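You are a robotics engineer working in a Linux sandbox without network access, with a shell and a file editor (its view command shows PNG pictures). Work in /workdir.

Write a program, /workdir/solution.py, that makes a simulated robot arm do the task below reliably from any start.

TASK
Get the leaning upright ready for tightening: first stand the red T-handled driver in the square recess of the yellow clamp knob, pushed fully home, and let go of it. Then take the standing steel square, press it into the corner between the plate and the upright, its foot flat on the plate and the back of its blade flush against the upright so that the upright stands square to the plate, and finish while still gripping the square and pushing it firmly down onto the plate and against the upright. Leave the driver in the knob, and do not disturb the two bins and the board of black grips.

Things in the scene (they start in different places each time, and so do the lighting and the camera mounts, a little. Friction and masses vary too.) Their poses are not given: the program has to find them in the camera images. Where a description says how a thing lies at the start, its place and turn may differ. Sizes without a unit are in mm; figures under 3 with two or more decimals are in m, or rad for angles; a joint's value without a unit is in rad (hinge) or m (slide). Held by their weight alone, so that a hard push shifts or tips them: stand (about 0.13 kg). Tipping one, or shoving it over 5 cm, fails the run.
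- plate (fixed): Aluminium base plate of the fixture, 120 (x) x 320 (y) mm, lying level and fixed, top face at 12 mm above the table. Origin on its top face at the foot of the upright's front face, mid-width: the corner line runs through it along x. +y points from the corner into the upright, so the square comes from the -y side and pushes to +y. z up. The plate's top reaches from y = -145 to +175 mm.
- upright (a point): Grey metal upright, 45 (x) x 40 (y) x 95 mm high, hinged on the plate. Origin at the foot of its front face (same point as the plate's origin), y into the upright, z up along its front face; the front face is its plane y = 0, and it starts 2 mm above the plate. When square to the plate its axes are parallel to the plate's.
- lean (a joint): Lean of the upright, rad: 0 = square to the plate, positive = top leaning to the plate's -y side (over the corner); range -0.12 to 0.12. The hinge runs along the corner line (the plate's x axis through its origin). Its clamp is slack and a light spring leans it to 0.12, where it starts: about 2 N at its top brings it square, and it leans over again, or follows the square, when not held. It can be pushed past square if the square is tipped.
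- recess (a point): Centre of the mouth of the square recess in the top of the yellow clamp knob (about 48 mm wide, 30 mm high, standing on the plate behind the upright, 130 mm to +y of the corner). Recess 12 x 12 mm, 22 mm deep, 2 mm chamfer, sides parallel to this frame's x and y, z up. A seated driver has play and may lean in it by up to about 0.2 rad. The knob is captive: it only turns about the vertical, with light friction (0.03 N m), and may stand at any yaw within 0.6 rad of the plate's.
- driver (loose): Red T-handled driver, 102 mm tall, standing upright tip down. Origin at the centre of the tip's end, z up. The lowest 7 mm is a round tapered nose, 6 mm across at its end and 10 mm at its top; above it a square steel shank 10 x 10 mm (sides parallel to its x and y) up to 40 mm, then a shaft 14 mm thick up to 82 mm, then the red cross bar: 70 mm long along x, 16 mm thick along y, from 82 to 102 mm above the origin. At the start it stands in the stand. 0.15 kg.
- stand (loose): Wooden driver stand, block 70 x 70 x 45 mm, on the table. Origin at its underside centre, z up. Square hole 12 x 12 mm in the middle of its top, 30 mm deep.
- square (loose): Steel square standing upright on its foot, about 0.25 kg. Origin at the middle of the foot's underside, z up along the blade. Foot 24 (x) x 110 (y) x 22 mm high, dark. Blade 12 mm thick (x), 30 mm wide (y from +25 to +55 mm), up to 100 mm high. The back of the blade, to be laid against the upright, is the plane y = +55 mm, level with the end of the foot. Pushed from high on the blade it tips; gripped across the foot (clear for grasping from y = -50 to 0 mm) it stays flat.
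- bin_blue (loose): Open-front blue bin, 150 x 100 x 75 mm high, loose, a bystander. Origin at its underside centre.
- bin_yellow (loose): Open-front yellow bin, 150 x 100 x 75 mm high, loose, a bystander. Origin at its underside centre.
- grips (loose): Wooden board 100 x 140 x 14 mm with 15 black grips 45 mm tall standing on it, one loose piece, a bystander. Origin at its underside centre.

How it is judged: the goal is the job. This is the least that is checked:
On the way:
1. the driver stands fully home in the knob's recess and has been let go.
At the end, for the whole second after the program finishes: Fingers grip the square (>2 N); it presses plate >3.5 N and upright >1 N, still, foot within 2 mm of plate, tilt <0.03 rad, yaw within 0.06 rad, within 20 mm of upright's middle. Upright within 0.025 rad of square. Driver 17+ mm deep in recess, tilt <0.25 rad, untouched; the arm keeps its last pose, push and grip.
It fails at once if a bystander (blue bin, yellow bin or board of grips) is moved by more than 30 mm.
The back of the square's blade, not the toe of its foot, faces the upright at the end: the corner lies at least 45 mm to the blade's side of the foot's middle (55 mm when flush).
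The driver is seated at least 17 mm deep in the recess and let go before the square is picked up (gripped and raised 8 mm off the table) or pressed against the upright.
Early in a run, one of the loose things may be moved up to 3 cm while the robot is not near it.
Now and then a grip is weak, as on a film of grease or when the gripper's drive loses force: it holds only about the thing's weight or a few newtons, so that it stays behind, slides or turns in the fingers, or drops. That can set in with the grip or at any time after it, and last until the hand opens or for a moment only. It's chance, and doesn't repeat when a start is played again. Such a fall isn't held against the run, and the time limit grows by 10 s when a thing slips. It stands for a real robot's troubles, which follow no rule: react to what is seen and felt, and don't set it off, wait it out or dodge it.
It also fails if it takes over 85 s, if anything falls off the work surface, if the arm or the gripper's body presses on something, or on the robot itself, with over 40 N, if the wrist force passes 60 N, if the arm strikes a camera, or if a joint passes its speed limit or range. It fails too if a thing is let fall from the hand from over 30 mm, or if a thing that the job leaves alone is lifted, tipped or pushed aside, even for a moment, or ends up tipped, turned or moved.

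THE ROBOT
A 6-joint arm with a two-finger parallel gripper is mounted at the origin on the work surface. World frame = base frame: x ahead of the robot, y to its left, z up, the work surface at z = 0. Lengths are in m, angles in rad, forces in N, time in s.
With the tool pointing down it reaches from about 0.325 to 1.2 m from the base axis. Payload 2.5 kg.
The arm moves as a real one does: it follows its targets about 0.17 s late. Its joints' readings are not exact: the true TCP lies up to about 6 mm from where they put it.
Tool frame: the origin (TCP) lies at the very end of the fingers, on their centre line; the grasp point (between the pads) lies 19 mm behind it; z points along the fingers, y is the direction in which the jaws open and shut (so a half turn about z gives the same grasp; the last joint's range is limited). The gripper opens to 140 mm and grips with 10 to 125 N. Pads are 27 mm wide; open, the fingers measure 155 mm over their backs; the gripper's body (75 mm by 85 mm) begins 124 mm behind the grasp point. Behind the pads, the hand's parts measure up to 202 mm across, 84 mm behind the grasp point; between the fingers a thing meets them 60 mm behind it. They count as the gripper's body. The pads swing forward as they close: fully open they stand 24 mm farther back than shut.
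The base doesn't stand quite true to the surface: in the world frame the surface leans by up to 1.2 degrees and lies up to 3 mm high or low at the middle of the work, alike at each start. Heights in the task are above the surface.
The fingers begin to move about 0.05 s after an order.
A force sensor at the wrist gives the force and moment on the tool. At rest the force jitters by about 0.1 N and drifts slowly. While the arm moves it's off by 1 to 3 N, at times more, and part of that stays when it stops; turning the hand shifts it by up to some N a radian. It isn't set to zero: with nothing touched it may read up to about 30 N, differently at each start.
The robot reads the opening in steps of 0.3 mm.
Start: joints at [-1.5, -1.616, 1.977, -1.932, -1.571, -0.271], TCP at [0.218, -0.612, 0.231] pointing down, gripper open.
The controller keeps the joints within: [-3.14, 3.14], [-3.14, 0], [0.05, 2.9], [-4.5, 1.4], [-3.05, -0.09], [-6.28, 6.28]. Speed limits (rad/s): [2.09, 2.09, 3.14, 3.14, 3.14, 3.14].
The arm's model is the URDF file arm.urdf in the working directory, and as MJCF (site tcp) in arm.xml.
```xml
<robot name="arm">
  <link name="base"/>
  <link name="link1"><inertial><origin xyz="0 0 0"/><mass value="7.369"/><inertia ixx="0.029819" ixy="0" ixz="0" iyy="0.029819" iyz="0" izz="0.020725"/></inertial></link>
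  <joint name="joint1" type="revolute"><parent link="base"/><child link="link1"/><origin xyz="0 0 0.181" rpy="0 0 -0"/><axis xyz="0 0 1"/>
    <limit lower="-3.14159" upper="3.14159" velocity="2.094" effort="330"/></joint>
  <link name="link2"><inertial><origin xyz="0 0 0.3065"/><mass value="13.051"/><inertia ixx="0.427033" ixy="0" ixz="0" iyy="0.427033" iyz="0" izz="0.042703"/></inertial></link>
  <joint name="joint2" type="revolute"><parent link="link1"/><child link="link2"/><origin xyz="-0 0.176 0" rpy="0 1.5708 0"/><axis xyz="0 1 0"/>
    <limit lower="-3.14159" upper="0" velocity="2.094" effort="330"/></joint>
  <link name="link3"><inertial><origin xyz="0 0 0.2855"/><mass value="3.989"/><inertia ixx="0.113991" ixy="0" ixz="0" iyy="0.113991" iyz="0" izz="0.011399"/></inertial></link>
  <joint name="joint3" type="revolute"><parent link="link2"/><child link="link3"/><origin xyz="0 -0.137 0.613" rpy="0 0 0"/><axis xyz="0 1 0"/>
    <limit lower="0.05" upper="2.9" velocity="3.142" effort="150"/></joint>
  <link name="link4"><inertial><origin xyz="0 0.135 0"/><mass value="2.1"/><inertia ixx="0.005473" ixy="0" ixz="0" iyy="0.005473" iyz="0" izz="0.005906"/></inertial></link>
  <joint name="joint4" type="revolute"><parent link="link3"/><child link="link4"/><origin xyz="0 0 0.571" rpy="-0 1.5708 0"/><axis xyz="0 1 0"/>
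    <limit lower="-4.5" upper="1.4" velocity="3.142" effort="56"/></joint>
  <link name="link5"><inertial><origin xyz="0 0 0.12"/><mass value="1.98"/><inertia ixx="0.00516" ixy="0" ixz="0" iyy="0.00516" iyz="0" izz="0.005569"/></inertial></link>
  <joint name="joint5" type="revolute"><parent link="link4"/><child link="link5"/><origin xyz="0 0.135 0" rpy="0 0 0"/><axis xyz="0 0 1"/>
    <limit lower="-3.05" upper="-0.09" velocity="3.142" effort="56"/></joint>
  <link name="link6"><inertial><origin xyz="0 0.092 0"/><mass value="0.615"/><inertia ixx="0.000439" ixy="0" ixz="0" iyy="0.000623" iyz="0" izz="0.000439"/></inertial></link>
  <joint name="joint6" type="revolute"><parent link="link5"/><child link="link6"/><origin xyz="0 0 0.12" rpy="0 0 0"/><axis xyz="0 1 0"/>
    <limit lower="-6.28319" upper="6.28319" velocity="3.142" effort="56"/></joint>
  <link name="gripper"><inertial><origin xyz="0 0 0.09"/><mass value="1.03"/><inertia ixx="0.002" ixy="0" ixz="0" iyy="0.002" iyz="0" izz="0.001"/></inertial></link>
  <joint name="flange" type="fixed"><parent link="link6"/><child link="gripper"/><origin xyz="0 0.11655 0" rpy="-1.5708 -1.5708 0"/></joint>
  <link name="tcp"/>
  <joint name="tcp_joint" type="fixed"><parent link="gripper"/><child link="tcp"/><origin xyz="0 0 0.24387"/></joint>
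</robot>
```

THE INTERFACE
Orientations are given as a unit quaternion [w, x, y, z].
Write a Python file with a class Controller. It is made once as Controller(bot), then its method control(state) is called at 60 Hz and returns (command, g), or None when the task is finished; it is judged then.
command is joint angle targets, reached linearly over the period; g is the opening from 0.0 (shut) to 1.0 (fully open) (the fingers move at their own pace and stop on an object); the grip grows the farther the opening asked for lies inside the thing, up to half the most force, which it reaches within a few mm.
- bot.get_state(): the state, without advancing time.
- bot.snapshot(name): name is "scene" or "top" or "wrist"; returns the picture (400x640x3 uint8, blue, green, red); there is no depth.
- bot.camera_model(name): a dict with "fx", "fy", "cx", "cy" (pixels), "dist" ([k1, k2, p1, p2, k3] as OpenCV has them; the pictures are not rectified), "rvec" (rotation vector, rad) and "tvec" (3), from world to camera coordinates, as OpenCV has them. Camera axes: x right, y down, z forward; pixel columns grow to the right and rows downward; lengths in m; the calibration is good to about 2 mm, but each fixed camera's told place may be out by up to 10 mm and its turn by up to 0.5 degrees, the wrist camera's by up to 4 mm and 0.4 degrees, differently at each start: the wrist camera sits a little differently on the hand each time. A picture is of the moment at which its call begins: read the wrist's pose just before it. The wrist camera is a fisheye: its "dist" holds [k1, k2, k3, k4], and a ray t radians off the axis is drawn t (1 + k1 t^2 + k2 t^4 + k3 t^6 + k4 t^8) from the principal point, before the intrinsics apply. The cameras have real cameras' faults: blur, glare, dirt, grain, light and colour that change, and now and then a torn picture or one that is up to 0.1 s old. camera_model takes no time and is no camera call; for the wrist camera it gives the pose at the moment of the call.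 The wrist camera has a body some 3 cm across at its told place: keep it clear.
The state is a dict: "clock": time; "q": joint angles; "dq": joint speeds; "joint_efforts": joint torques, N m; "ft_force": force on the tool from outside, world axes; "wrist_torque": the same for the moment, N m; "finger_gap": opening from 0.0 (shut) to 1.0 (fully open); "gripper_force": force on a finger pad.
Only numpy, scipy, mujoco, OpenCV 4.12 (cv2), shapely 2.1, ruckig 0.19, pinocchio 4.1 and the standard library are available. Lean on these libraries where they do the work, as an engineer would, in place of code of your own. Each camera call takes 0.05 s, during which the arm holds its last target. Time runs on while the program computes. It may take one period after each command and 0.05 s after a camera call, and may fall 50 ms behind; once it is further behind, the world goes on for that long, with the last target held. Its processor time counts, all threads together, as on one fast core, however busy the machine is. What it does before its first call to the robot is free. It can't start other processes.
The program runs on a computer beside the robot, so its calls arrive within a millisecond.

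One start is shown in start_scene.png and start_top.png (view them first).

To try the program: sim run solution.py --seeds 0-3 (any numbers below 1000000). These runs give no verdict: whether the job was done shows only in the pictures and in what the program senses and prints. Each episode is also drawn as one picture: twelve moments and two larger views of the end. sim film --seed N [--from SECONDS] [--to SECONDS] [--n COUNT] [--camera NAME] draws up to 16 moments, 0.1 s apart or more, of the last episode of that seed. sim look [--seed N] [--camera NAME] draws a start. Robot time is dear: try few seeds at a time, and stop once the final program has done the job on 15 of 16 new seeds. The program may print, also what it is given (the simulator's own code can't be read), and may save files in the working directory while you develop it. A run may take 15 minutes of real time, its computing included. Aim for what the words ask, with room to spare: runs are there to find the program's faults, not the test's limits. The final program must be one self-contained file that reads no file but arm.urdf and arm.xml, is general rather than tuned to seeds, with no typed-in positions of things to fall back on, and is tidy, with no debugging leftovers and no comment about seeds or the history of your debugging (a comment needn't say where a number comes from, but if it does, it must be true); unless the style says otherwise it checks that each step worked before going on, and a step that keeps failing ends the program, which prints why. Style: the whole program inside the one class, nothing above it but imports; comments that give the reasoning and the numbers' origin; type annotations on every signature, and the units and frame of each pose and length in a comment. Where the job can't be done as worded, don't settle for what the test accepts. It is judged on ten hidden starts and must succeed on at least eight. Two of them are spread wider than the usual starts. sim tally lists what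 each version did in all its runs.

```bash
cd /workdir; ls -la; cat arm.xml; sim --help; nproc
```

View /workdir/start_scene.png

View /workdir/start_top.png

```text
total 544
drwxr-xr-x  3 agent agent   4096 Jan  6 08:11 .
drwxr-xr-x 23 root  root    4096 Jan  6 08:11 ..
-rw-r--r--  1 agent agent   2862 Jan  1  1970 arm.urdf
-rw-r--r--  1 agent agent   1916 Jan  1  1970 arm.xml
drwxr-xr-x  2 agent agent   4096 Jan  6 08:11 pics
-rw-r--r--  1 agent agent 247506 Jan  1  1970 start_scene.png
-rw-r--r--  1 agent agent 285538 Jan  1  1970 start_top.png
<mujoco model="arm">
  <compiler angle="radian" eulerseq="XYZ"/>
  <worldbody>
    <body name="link1" pos="0 0 0.181" euler="0 0 -0">
      <joint name="joint1" axis="0 0 1" range="-3.14159 3.14159" armature="7.39"/>
      <inertial pos="0 0 0" mass="7.369" fullinertia="0.029819 0.029819 0.020725 0 0 0"/>
      <body name="link2" pos="-0 0.176 0" euler="0 1.5708 0">
        <joint name="joint2" axis="0 1 0" range="-3.14159 0" armature="7.4"/>
        <inertial pos="0 0 0.3065" mass="13.051" fullinertia="0.427033 0.427033 0.042703 0 0 0"/>
        <body name="link3" pos="0 -0.137 0.613" euler="0 0 0">
          <joint name="joint3" axis="0 1 0" range="0.05 2.9" armature="2.78"/>
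          <inertial pos="0 0 0.2855" mass="3.989" fullinertia="0.113991 0.113991 0.011399 0 0 0"/>
          <body name="link4" pos="0 0 0.571" euler="-0 1.5708 0">
            <joint name="joint4" axis="0 1 0" range="-4.5 1.4" armature="0.849"/>
            <inertial pos="0 0.135 0" mass="2.1" fullinertia="0.005473 0.005473 0.005906 0 0 0"/>
            <body name="link5" pos="0 0.135 0" euler="0 0 0">
              <joint name="joint5" axis="0 0 1" range="-3.05 -0.09" armature="0.84"/>
              <inertial pos="0 0 0.12" mass="1.98" fullinertia="0.00516 0.00516 0.005569 0 0 0"/>
              <body name="link6" pos="0 0 0.12" euler="0 0 0">
                <joint name="joint6" axis="0 1 0" range="-6.28319 6.28319" armature="0.833"/>
                <inertial pos="0 0.092 0" mass="0.615" fullinertia="0.000439 0.000623 0.000439 0 0 0"/>
                <body name="gripper" pos="0 0.11655 0" euler="-1.5708 -1.5708 0">
                  <inertial pos="0 0 0.090" mass="1.03" diaginertia="0.002 0.002 0.001"/>
                  <site name="tcp" pos="0 0 0.24387"/>
                </body>
              </body>
            </body>
          </body>
        </body>
      </body>
    </body>
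  </worldbody>
</mujoco>usage: sim [-h] {run,look,film,tally} ...

positional arguments:
  {run,look,film,tally}

options:
  -h, --help            show this help message and exit
4
```

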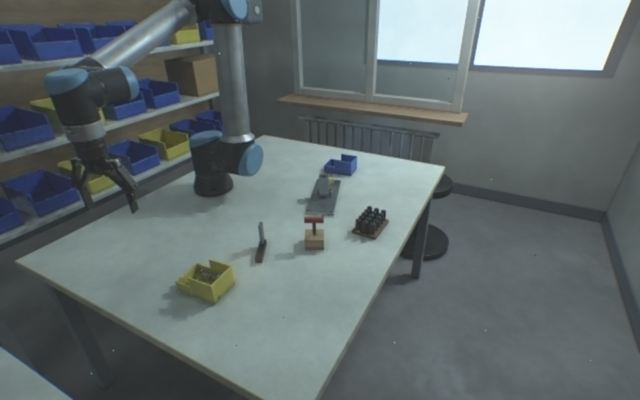

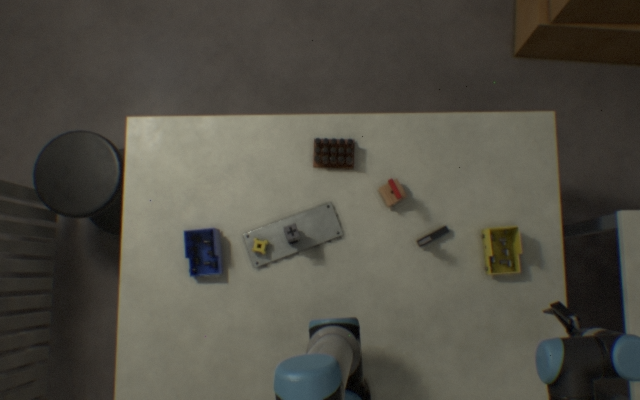

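```bash
cd /workdir; for c in run look film tally; do sim $c --help; done; ls pics; python3 -c "import sys;print(sys.version)"; python3 -c "import matplotlib; print('mpl')"; for s in 1 2 3 4 5 6; do sim look --seed $s --camera top; done; sim look --seed 1 --camera wrist; ls pics
```

```text
usage: sim run [-h] [--seeds SEEDS] [--film] program

positional arguments:
  program

options:
  -h, --help     show this help message and exit
  --seeds SEEDS
  --film
usage: sim look [-h] [--seed SEED] [--camera CAMERA]

options:
  -h, --help       show this help message and exit
  --seed SEED
  --camera CAMERA
usage: sim film [-h] [--seed SEED] [--from START] [--to STOP] [--n N]
                [--camera CAMERA]

options:
  -h, --help       show this help message and exit
  --seed SEED
  --from START
  --to STOP
  --n N
  --camera CAMERA
usage: sim tally [-h] [program]

positional arguments:
  program

options:
  -h, --help  show this help message and exit
3.13.15 (main, Aug  5 2026, 12:25:43) [GCC 15.3.0]
picture: /workdir/pics/look_1.png
picture: /workdir/pics/look_2.png
picture: /workdir/pics/look_3.png
picture: /workdir/pics/look_4.png
picture: /workdir/pics/look_5.png
picture: /workdir/pics/look_6.png
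picture: /workdir/pics/look_7.png
look_1.png
look_2.png
look_3.png
look_4.png
look_5.png
look_6.png
look_7.png
Traceback (most recent call last):
  File "<string>", line 1, in <module>
    import matplotlib; print('mpl')
    ^^^^^^^^^^^^^^^^^
ModuleNotFoundError: No module named 'matplotlib'
```

```bash
cd /workdir; python3 -c "
import cv2,numpy as np
im=[cv2.imread(f'pics/look_{i}.png') for i in range(1,7)]
print(im[0].shape)
cv2.imwrite('m.png',np.vstack([np.hstack(im[i:i+2]) for i in (0,2,4)]))"
```

View /workdir/m.png

View /workdir/pics/look_7.png

```text
(400, 640, 3)
```

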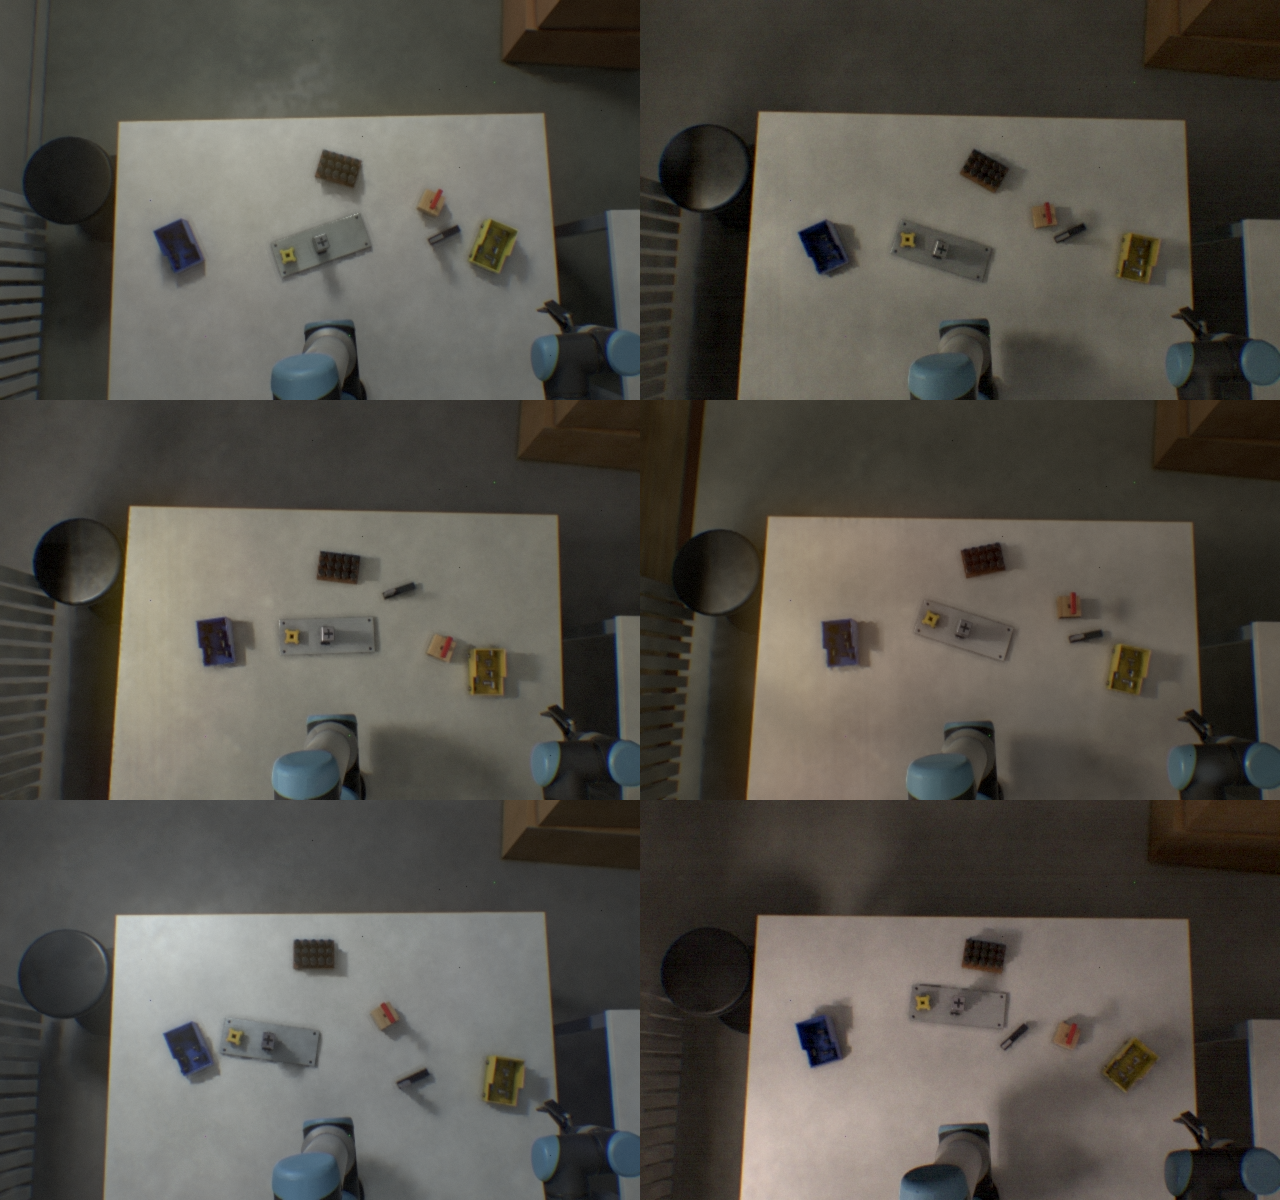

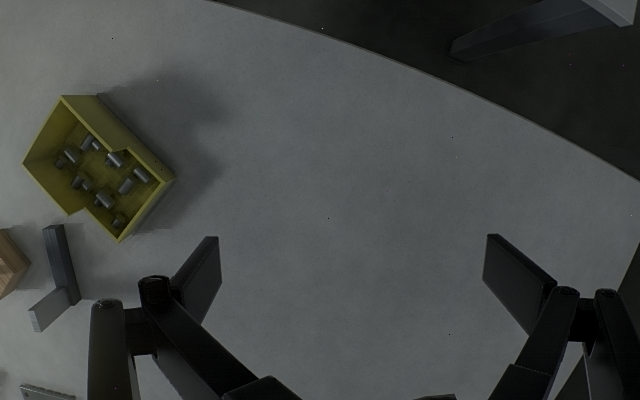

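```bash
mkdir -p /workdir/dev/data; cd /workdir; cat > dev/p0.py <<'E'
import numpy as np, cv2, pickle, mujoco, time
class Controller:
    def __init__(s,bot):
        s.bot=bot
        m=mujoco.MjModel.from_xml_path('arm.xml'); d=mujoco.MjData(m)
        st=bot.get_state(); print(st)
        d.qpos[:]=st['q']; mujoco.mj_kinematics(m,d)
        p=d.site_xpos[0]; R=d.site_xmat[0].reshape(3,3); print(p,R)
        for n in ('top','scene','wrist'):
            c=bot.camera_model(n); print(n,c)
            Rc=cv2.Rodrigues(np.array(c['rvec']))[0]; pc=-Rc.T@np.array(c['tvec'])
            print(pc, Rc.T)
        print('in tool',R.T@(pc-p),R.T@Rc.T)
    def control(s,st): return None
E
sim run dev/p0.py --seeds 1
```

```text
seed 1: ran (1.3 s)
  peaks (forces smoothed over 0.04 s; joint_speed as a share of its limit): {'wrist_N': 0.03, 'joint_speed': 0.0}
  printed:
    {'clock': 0.0, 'q': array([-1.49999373, -1.61628345,  1.97740663, -1.93192444, -1.57078922,
           -0.27098205]), 'dq': array([-0.00020211,  0.00022002, -0.0009583 , -0.00032293,  0.00099227,
            0.00077336]), 'joint_efforts': array([-5.65374514e-01, -3.83914044e+01, -4.48992062e+01, -4.30771982e+00,
            1.90903994e-02,  1.69769191e-02]), 'ft_force': array([ 1.29423449, -8.08228987, -3.68802252]), 'wrist_torque': array([0.02653702, 0.00110809, 0.01717038]), 'gripper_force': 0.0, 'finger_gap': 0.9994285714285714}
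    [ 0.21787221 -0.61241906  0.2311951 ] [[ 3.35172504e-01 -9.42156777e-01  3.46064564e-06]
     [-9.42156777e-01 -3.35172504e-01  1.68811264e-06]
     [-4.30553496e-07 -3.82627969e-06 -1.00000000e+00]]
    top {'fx': 504.2222222222223, 'fy': 504.2222222222223, 'cx': 333.5, 'cy': 211.38888888888889, 'dist': array([-0.0024,  0.    ,  0.    ,  0.    ,  0.    ]), 'rvec': array([ 2.11802616, -2.16395091,  0.12188995]), 'tvec': array([0.02909178, 0.59887654, 1.63734728])}
    [ 0.37237019 -0.01776104  1.70335861] [[-0.01987436 -0.99061127  0.13525649]
     [-0.99953428  0.02281968  0.02026027]
     [-0.02315656 -0.13479084 -0.99060345]]
    scene {'fx': 355.35555555555555, 'fy': 355.35555555555555, 'cx': 319.5, 'cy': 199.5, 'dist': array([-0.05,  0.06,  0.  ,  0.  ,  0.  ]), 'rvec': array([ 2.01599807,  0.51577004, -0.28348883]), 'tvec': array([-0.53213869, -0.09573539,  1.74374642])}
    [ 1.2017324  -1.14663582  0.75766349] [[ 0.8818082   0.23828287 -0.40698351]
     [ 0.47130296 -0.41420646  0.77865688]
     [ 0.0169654  -0.87843855 -0.47755407]]
    wrist {'fx': 419.3, 'fy': 419.0, 'cx': 319.5, 'cy': 199.5, 'dist': array([-0.012,  0.   ,  0.   ,  0.   ]), 'rvec': array([-0.52304772,  3.03585527,  0.35870478]), 'tvec': array([0.02204388, 0.60098432, 0.61435897])}
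    [ 0.26444969 -0.6782505   0.45732664] [[-9.42330242e-01 -3.25388918e-01 -7.83311329e-02]
     [-3.34684327e-01  9.16394723e-01  2.19561183e-01]
     [ 3.39461275e-04  2.33115345e-01 -9.72449032e-01]]
    in tool [ 0.07763493 -0.02181926 -0.22613149] [[-5.18080153e-04 -9.72449017e-01 -2.33115079e-01]
     [ 9.99999807e-01 -5.83832049e-04  2.13057212e-04]
     [-3.43287331e-04 -2.33114924e-01  9.72449132e-01]]
1 run
```

```bash
cd /workdir; cat > dev/p1.py <<'E'
import numpy as np, cv2, pickle, mujoco, time, os
from scipy.spatial.transform import Rotation as Ro
class Controller:
    def __init__(s,bot):
        s.bot=bot
        s.m=mujoco.MjModel.from_xml_path('arm.xml'); s.d=mujoco.MjData(s.m)
        s.st=bot.get_state(); s.q=np.array(s.st['q']); s.g=1.0
        s.shots=[]; s.log=[]; s.gen=s.run()
        s.tag='%d'%abs(int(s.st['ft_force'][0]*1000))
    def fk(s,q):
        s.d.qpos[:]=q; mujoco.mj_kinematics(s.m,s.d); mujoco.mj_comPos(s.m,s.d)
        return s.d.site_xpos[0].copy(), s.d.site_xmat[0].reshape(3,3).copy()
    def ik(s,p,R,q):
        q=q.copy(); J=np.zeros((6,6))
        for i in range(20):
            a,A=s.fk(q); e=np.r_[p-a,cv2.Rodrigues(R@A.T)[0].ravel()]
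            if np.abs(e).max()<1e-5: break
            mujoco.mj_jacSite(s.m,s.d,J[:3],J[3:],0); q+=np.linalg.solve(J,e)
        return q
    def down(s,y): return np.array([[np.cos(y),np.sin(y),0],[np.sin(y),-np.cos(y),0],[0,0,-1]])
    def move(s,p,y):
        p0,R0=s.fk(s.q); y0=s.yaw
        T=max(0.6,np.linalg.norm(p-p0)/0.35,abs(y-y0)/1.2); n=int(T*60)
        for i in range(1,n+1):
            u=i/n; u=u**3*(10-15*u+6*u*u)
            s.q=s.ik(p0+u*(p-p0),s.down(y0+u*(y-y0)),s.q); yield
        s.yaw=y
        for i in range(30): yield
    def shot(s,n,label):
        c=s.bot.camera_model(n); st=s.bot.get_state(); im=s.bot.snapshot(n)
        s.shots.append(dict(name=n,label=label,cam=c,st=st,im=im,fk=s.fk(st['q']))); return im,c
    def run(s):
        p,R=s.fk(s.q); s.yaw=np.arctan2(R[1,0],R[0,0])
        for i in range(3):
            im,c=s.shot('top','start'); yield
            s.shot('scene','start'); yield
        s.shot('wrist','start'); yield
        hsv=cv2.cvtColor(cv2.GaussianBlur(im,(3,3),0),cv2.COLOR_BGR2HSV)
        Rc=cv2.Rodrigues(c['rvec'])[0]; pc=-Rc.T@c['tvec']
        def bp(u,z):
            r=Rc.T@np.array([(u[0]-c['cx'])/c['fx'],(u[1]-c['cy'])/c['fy'],1]); return pc+r*(z-pc[2])/r[2]
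        def blobs(m,z):
            n,l,stt,cen=cv2.connectedComponentsWithStats(m.astype(np.uint8))
            o=[(stt[i,4],bp(cen[i],z)) for i in range(1,n)]
            return [(a,p) for a,p in o if 0.4<p[0]<0.9 and abs(p[1])<0.6 and a>20]
        h,sa,v=[hsv[...,i].astype(int) for i in range(3)]
        red=blobs(((h<7)|(h>172))&(sa>130)&(v>70),0.115); yel=blobs((h>18)&(h<38)&(sa>110)&(v>70),0.04)
        dark=blobs((v<75)&(sa<90),0.02)
        print(red,yel,dark)
        drv=max(red,key=lambda b:b[0])[1]; knob=max(yel,key=lambda b:b[1][1])[1]
        sq=min([b for b in dark if 60<b[0]<330 and -0.42<b[1][1]<0.05 and b[1][0]<0.8],key=lambda b:abs(b[0]-170))[1]
        print(drv,knob,sq)
        def at(o,y,z,off=0.02): return np.array([o[0]-off*np.cos(y),o[1]-off*np.sin(y),z])
        for nm,o,views in (('drv',drv,[(0,.2,.02),(0,.15,.1),(1.57,.15,.02),(1.57,.15,.12)]),
                     ('sq',sq,[(1.57,.15,.02),(0,.15,.02),(0,.15,.14)]),
                     ('knob',knob,[(0,.15,.02),(1.57,.15,.02),(1.57,.15,.14),(1.57,.15,.22)])):
            for y,z,off in views:
                yield from s.move(at(o,y,z,off),y)
                s.shot('wrist',nm); yield
        for g in (0.5,0.25,0.12,0):
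            s.g=g
            for i in range(70): yield
            s.shot('wrist','g%.2f'%g); yield
        s.shot('top','end'); s.shot('scene','end')
        pickle.dump((s.shots,s.log),open(f'dev/data/p1_{s.tag}.pkl','wb')); print(s.tag)
    def control(s,st):
        s.st=st; s.log.append(dict(st,cmd=s.q.copy(),g=s.g))
        try: next(s.gen)
        except StopIteration: return None
        return s.q,s.g
E
time sim run dev/p1.py --seeds 1-2
```

```text
seed 1: ran (23.12 s)
  peaks (forces smoothed over 0.04 s; joint_speed as a share of its limit): {'wrist_N': 3.66, 'joint_speed': 0.71}
  printed:
    [(np.int32(69), array([ 0.62035347, -0.31026892,  0.115     ]))] [(np.int32(565), array([ 0.47526249, -0.50226089,  0.04      ])), (np.int32(41), array([ 0.47820526, -0.4878385 ,  0.04      ])), (np.int32(117), array([0.45622225, 0.17030382, 0.04      ]))] [(np.int32(50), array([0.79727508, 0.01518611, 0.02      ])), (np.int32(132), array([0.74575609, 0.03567539, 0.02      ])), (np.int32(26), array([0.77100137, 0.02566699, 0.02      ])), (np.int32(27), array([ 7.62515542e-01, -4.92075183e-04,  2.00000000e-02])), (np.int32(23), array([ 0.75413653, -0.02646696,  0.02      ])), (np.int32(161), array([ 0.71444766, -0.03268727,  0.02      ])), (np.int32(29), array([ 0.72485775, -0.01704616,  0.02      ])), (np.int32(893), array([0.51259853, 0.54170126, 0.02      ])), (np.int32(351), array([ 0.51113954, -0.35156853,  0.02      ])), (np.int32(39), array([0.50126858, 0.05741493, 0.02      ])), (np.int32(21), array([ 0.46205828, -0.51320413,  0.02      ])), (np.int32(156), array([0.45185463, 0.05349915, 0.02      ])), (np.int32(39), array([ 0.45245123, -0.02667315,  0.02      ])), (np.int32(42), array([ 0.43178255, -0.49926644,  0.02      ])), (np.int32(253), array([0.42213761, 0.52394389, 0.02      ])), (np.int32(54), array([ 0.4172316 , -0.54952656,  0.02      ])), (np.int32(31), array([0.4299768 , 0.16522819, 0.02      ]))]
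    [ 0.62035347 -0.31026892  0.115     ] [0.45622225 0.17030382 0.04      ] [ 0.71444766 -0.03268727  0.02      ]
    1294
seed 2: ran (23.43 s)
  peaks (forces smoothed over 0.04 s; joint_speed as a share of its limit): {'wrist_N': 2.25, 'joint_speed': 0.71}
  printed:
    [(np.int32(79), array([ 0.60596676, -0.24174244,  0.115     ]))] [(np.int32(163), array([0.5186966 , 0.21415299, 0.04      ])), (np.int32(692), array([ 0.4762848 , -0.54358576,  0.04      ]))] [(np.int32(102261), array([0.89895068, 0.19518313, 0.02      ])), (np.int32(401), array([ 0.76822546, -0.08965164,  0.02      ])), (np.int32(111), array([ 0.59267542, -0.28359985,  0.02      ])), (np.int32(836), array([0.48795888, 0.43749677, 0.02      ])), (np.int32(496), array([ 0.54887172, -0.33635428,  0.02      ])), (np.int32(147), array([0.5130002 , 0.17660524, 0.02      ])), (np.int32(30), array([0.52472581, 0.50025107, 0.02      ])), (np.int32(1168), array([0.46658988, 0.02553056, 0.02      ])), (np.int32(22), array([0.49441969, 0.47628103, 0.02      ])), (np.int32(21), array([0.4908936 , 0.21633287, 0.02      ])), (np.int32(24), array([0.45892032, 0.47050691, 0.02      ])), (np.int32(28), array([ 0.42767196, -0.55011803,  0.02      ]))]
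    [ 0.60596676 -0.24174244  0.115     ] [0.5186966  0.21415299 0.04      ] [ 0.59267542 -0.28359985  0.02      ]
    328
seed 1 drawn, picture: /workdir/pics/film_3_1.png
seed 2 drawn, picture: /workdir/pics/film_3_2.png
2 run

real	0m19.667s
user	0m0.022s
sys	0m0.007s
```

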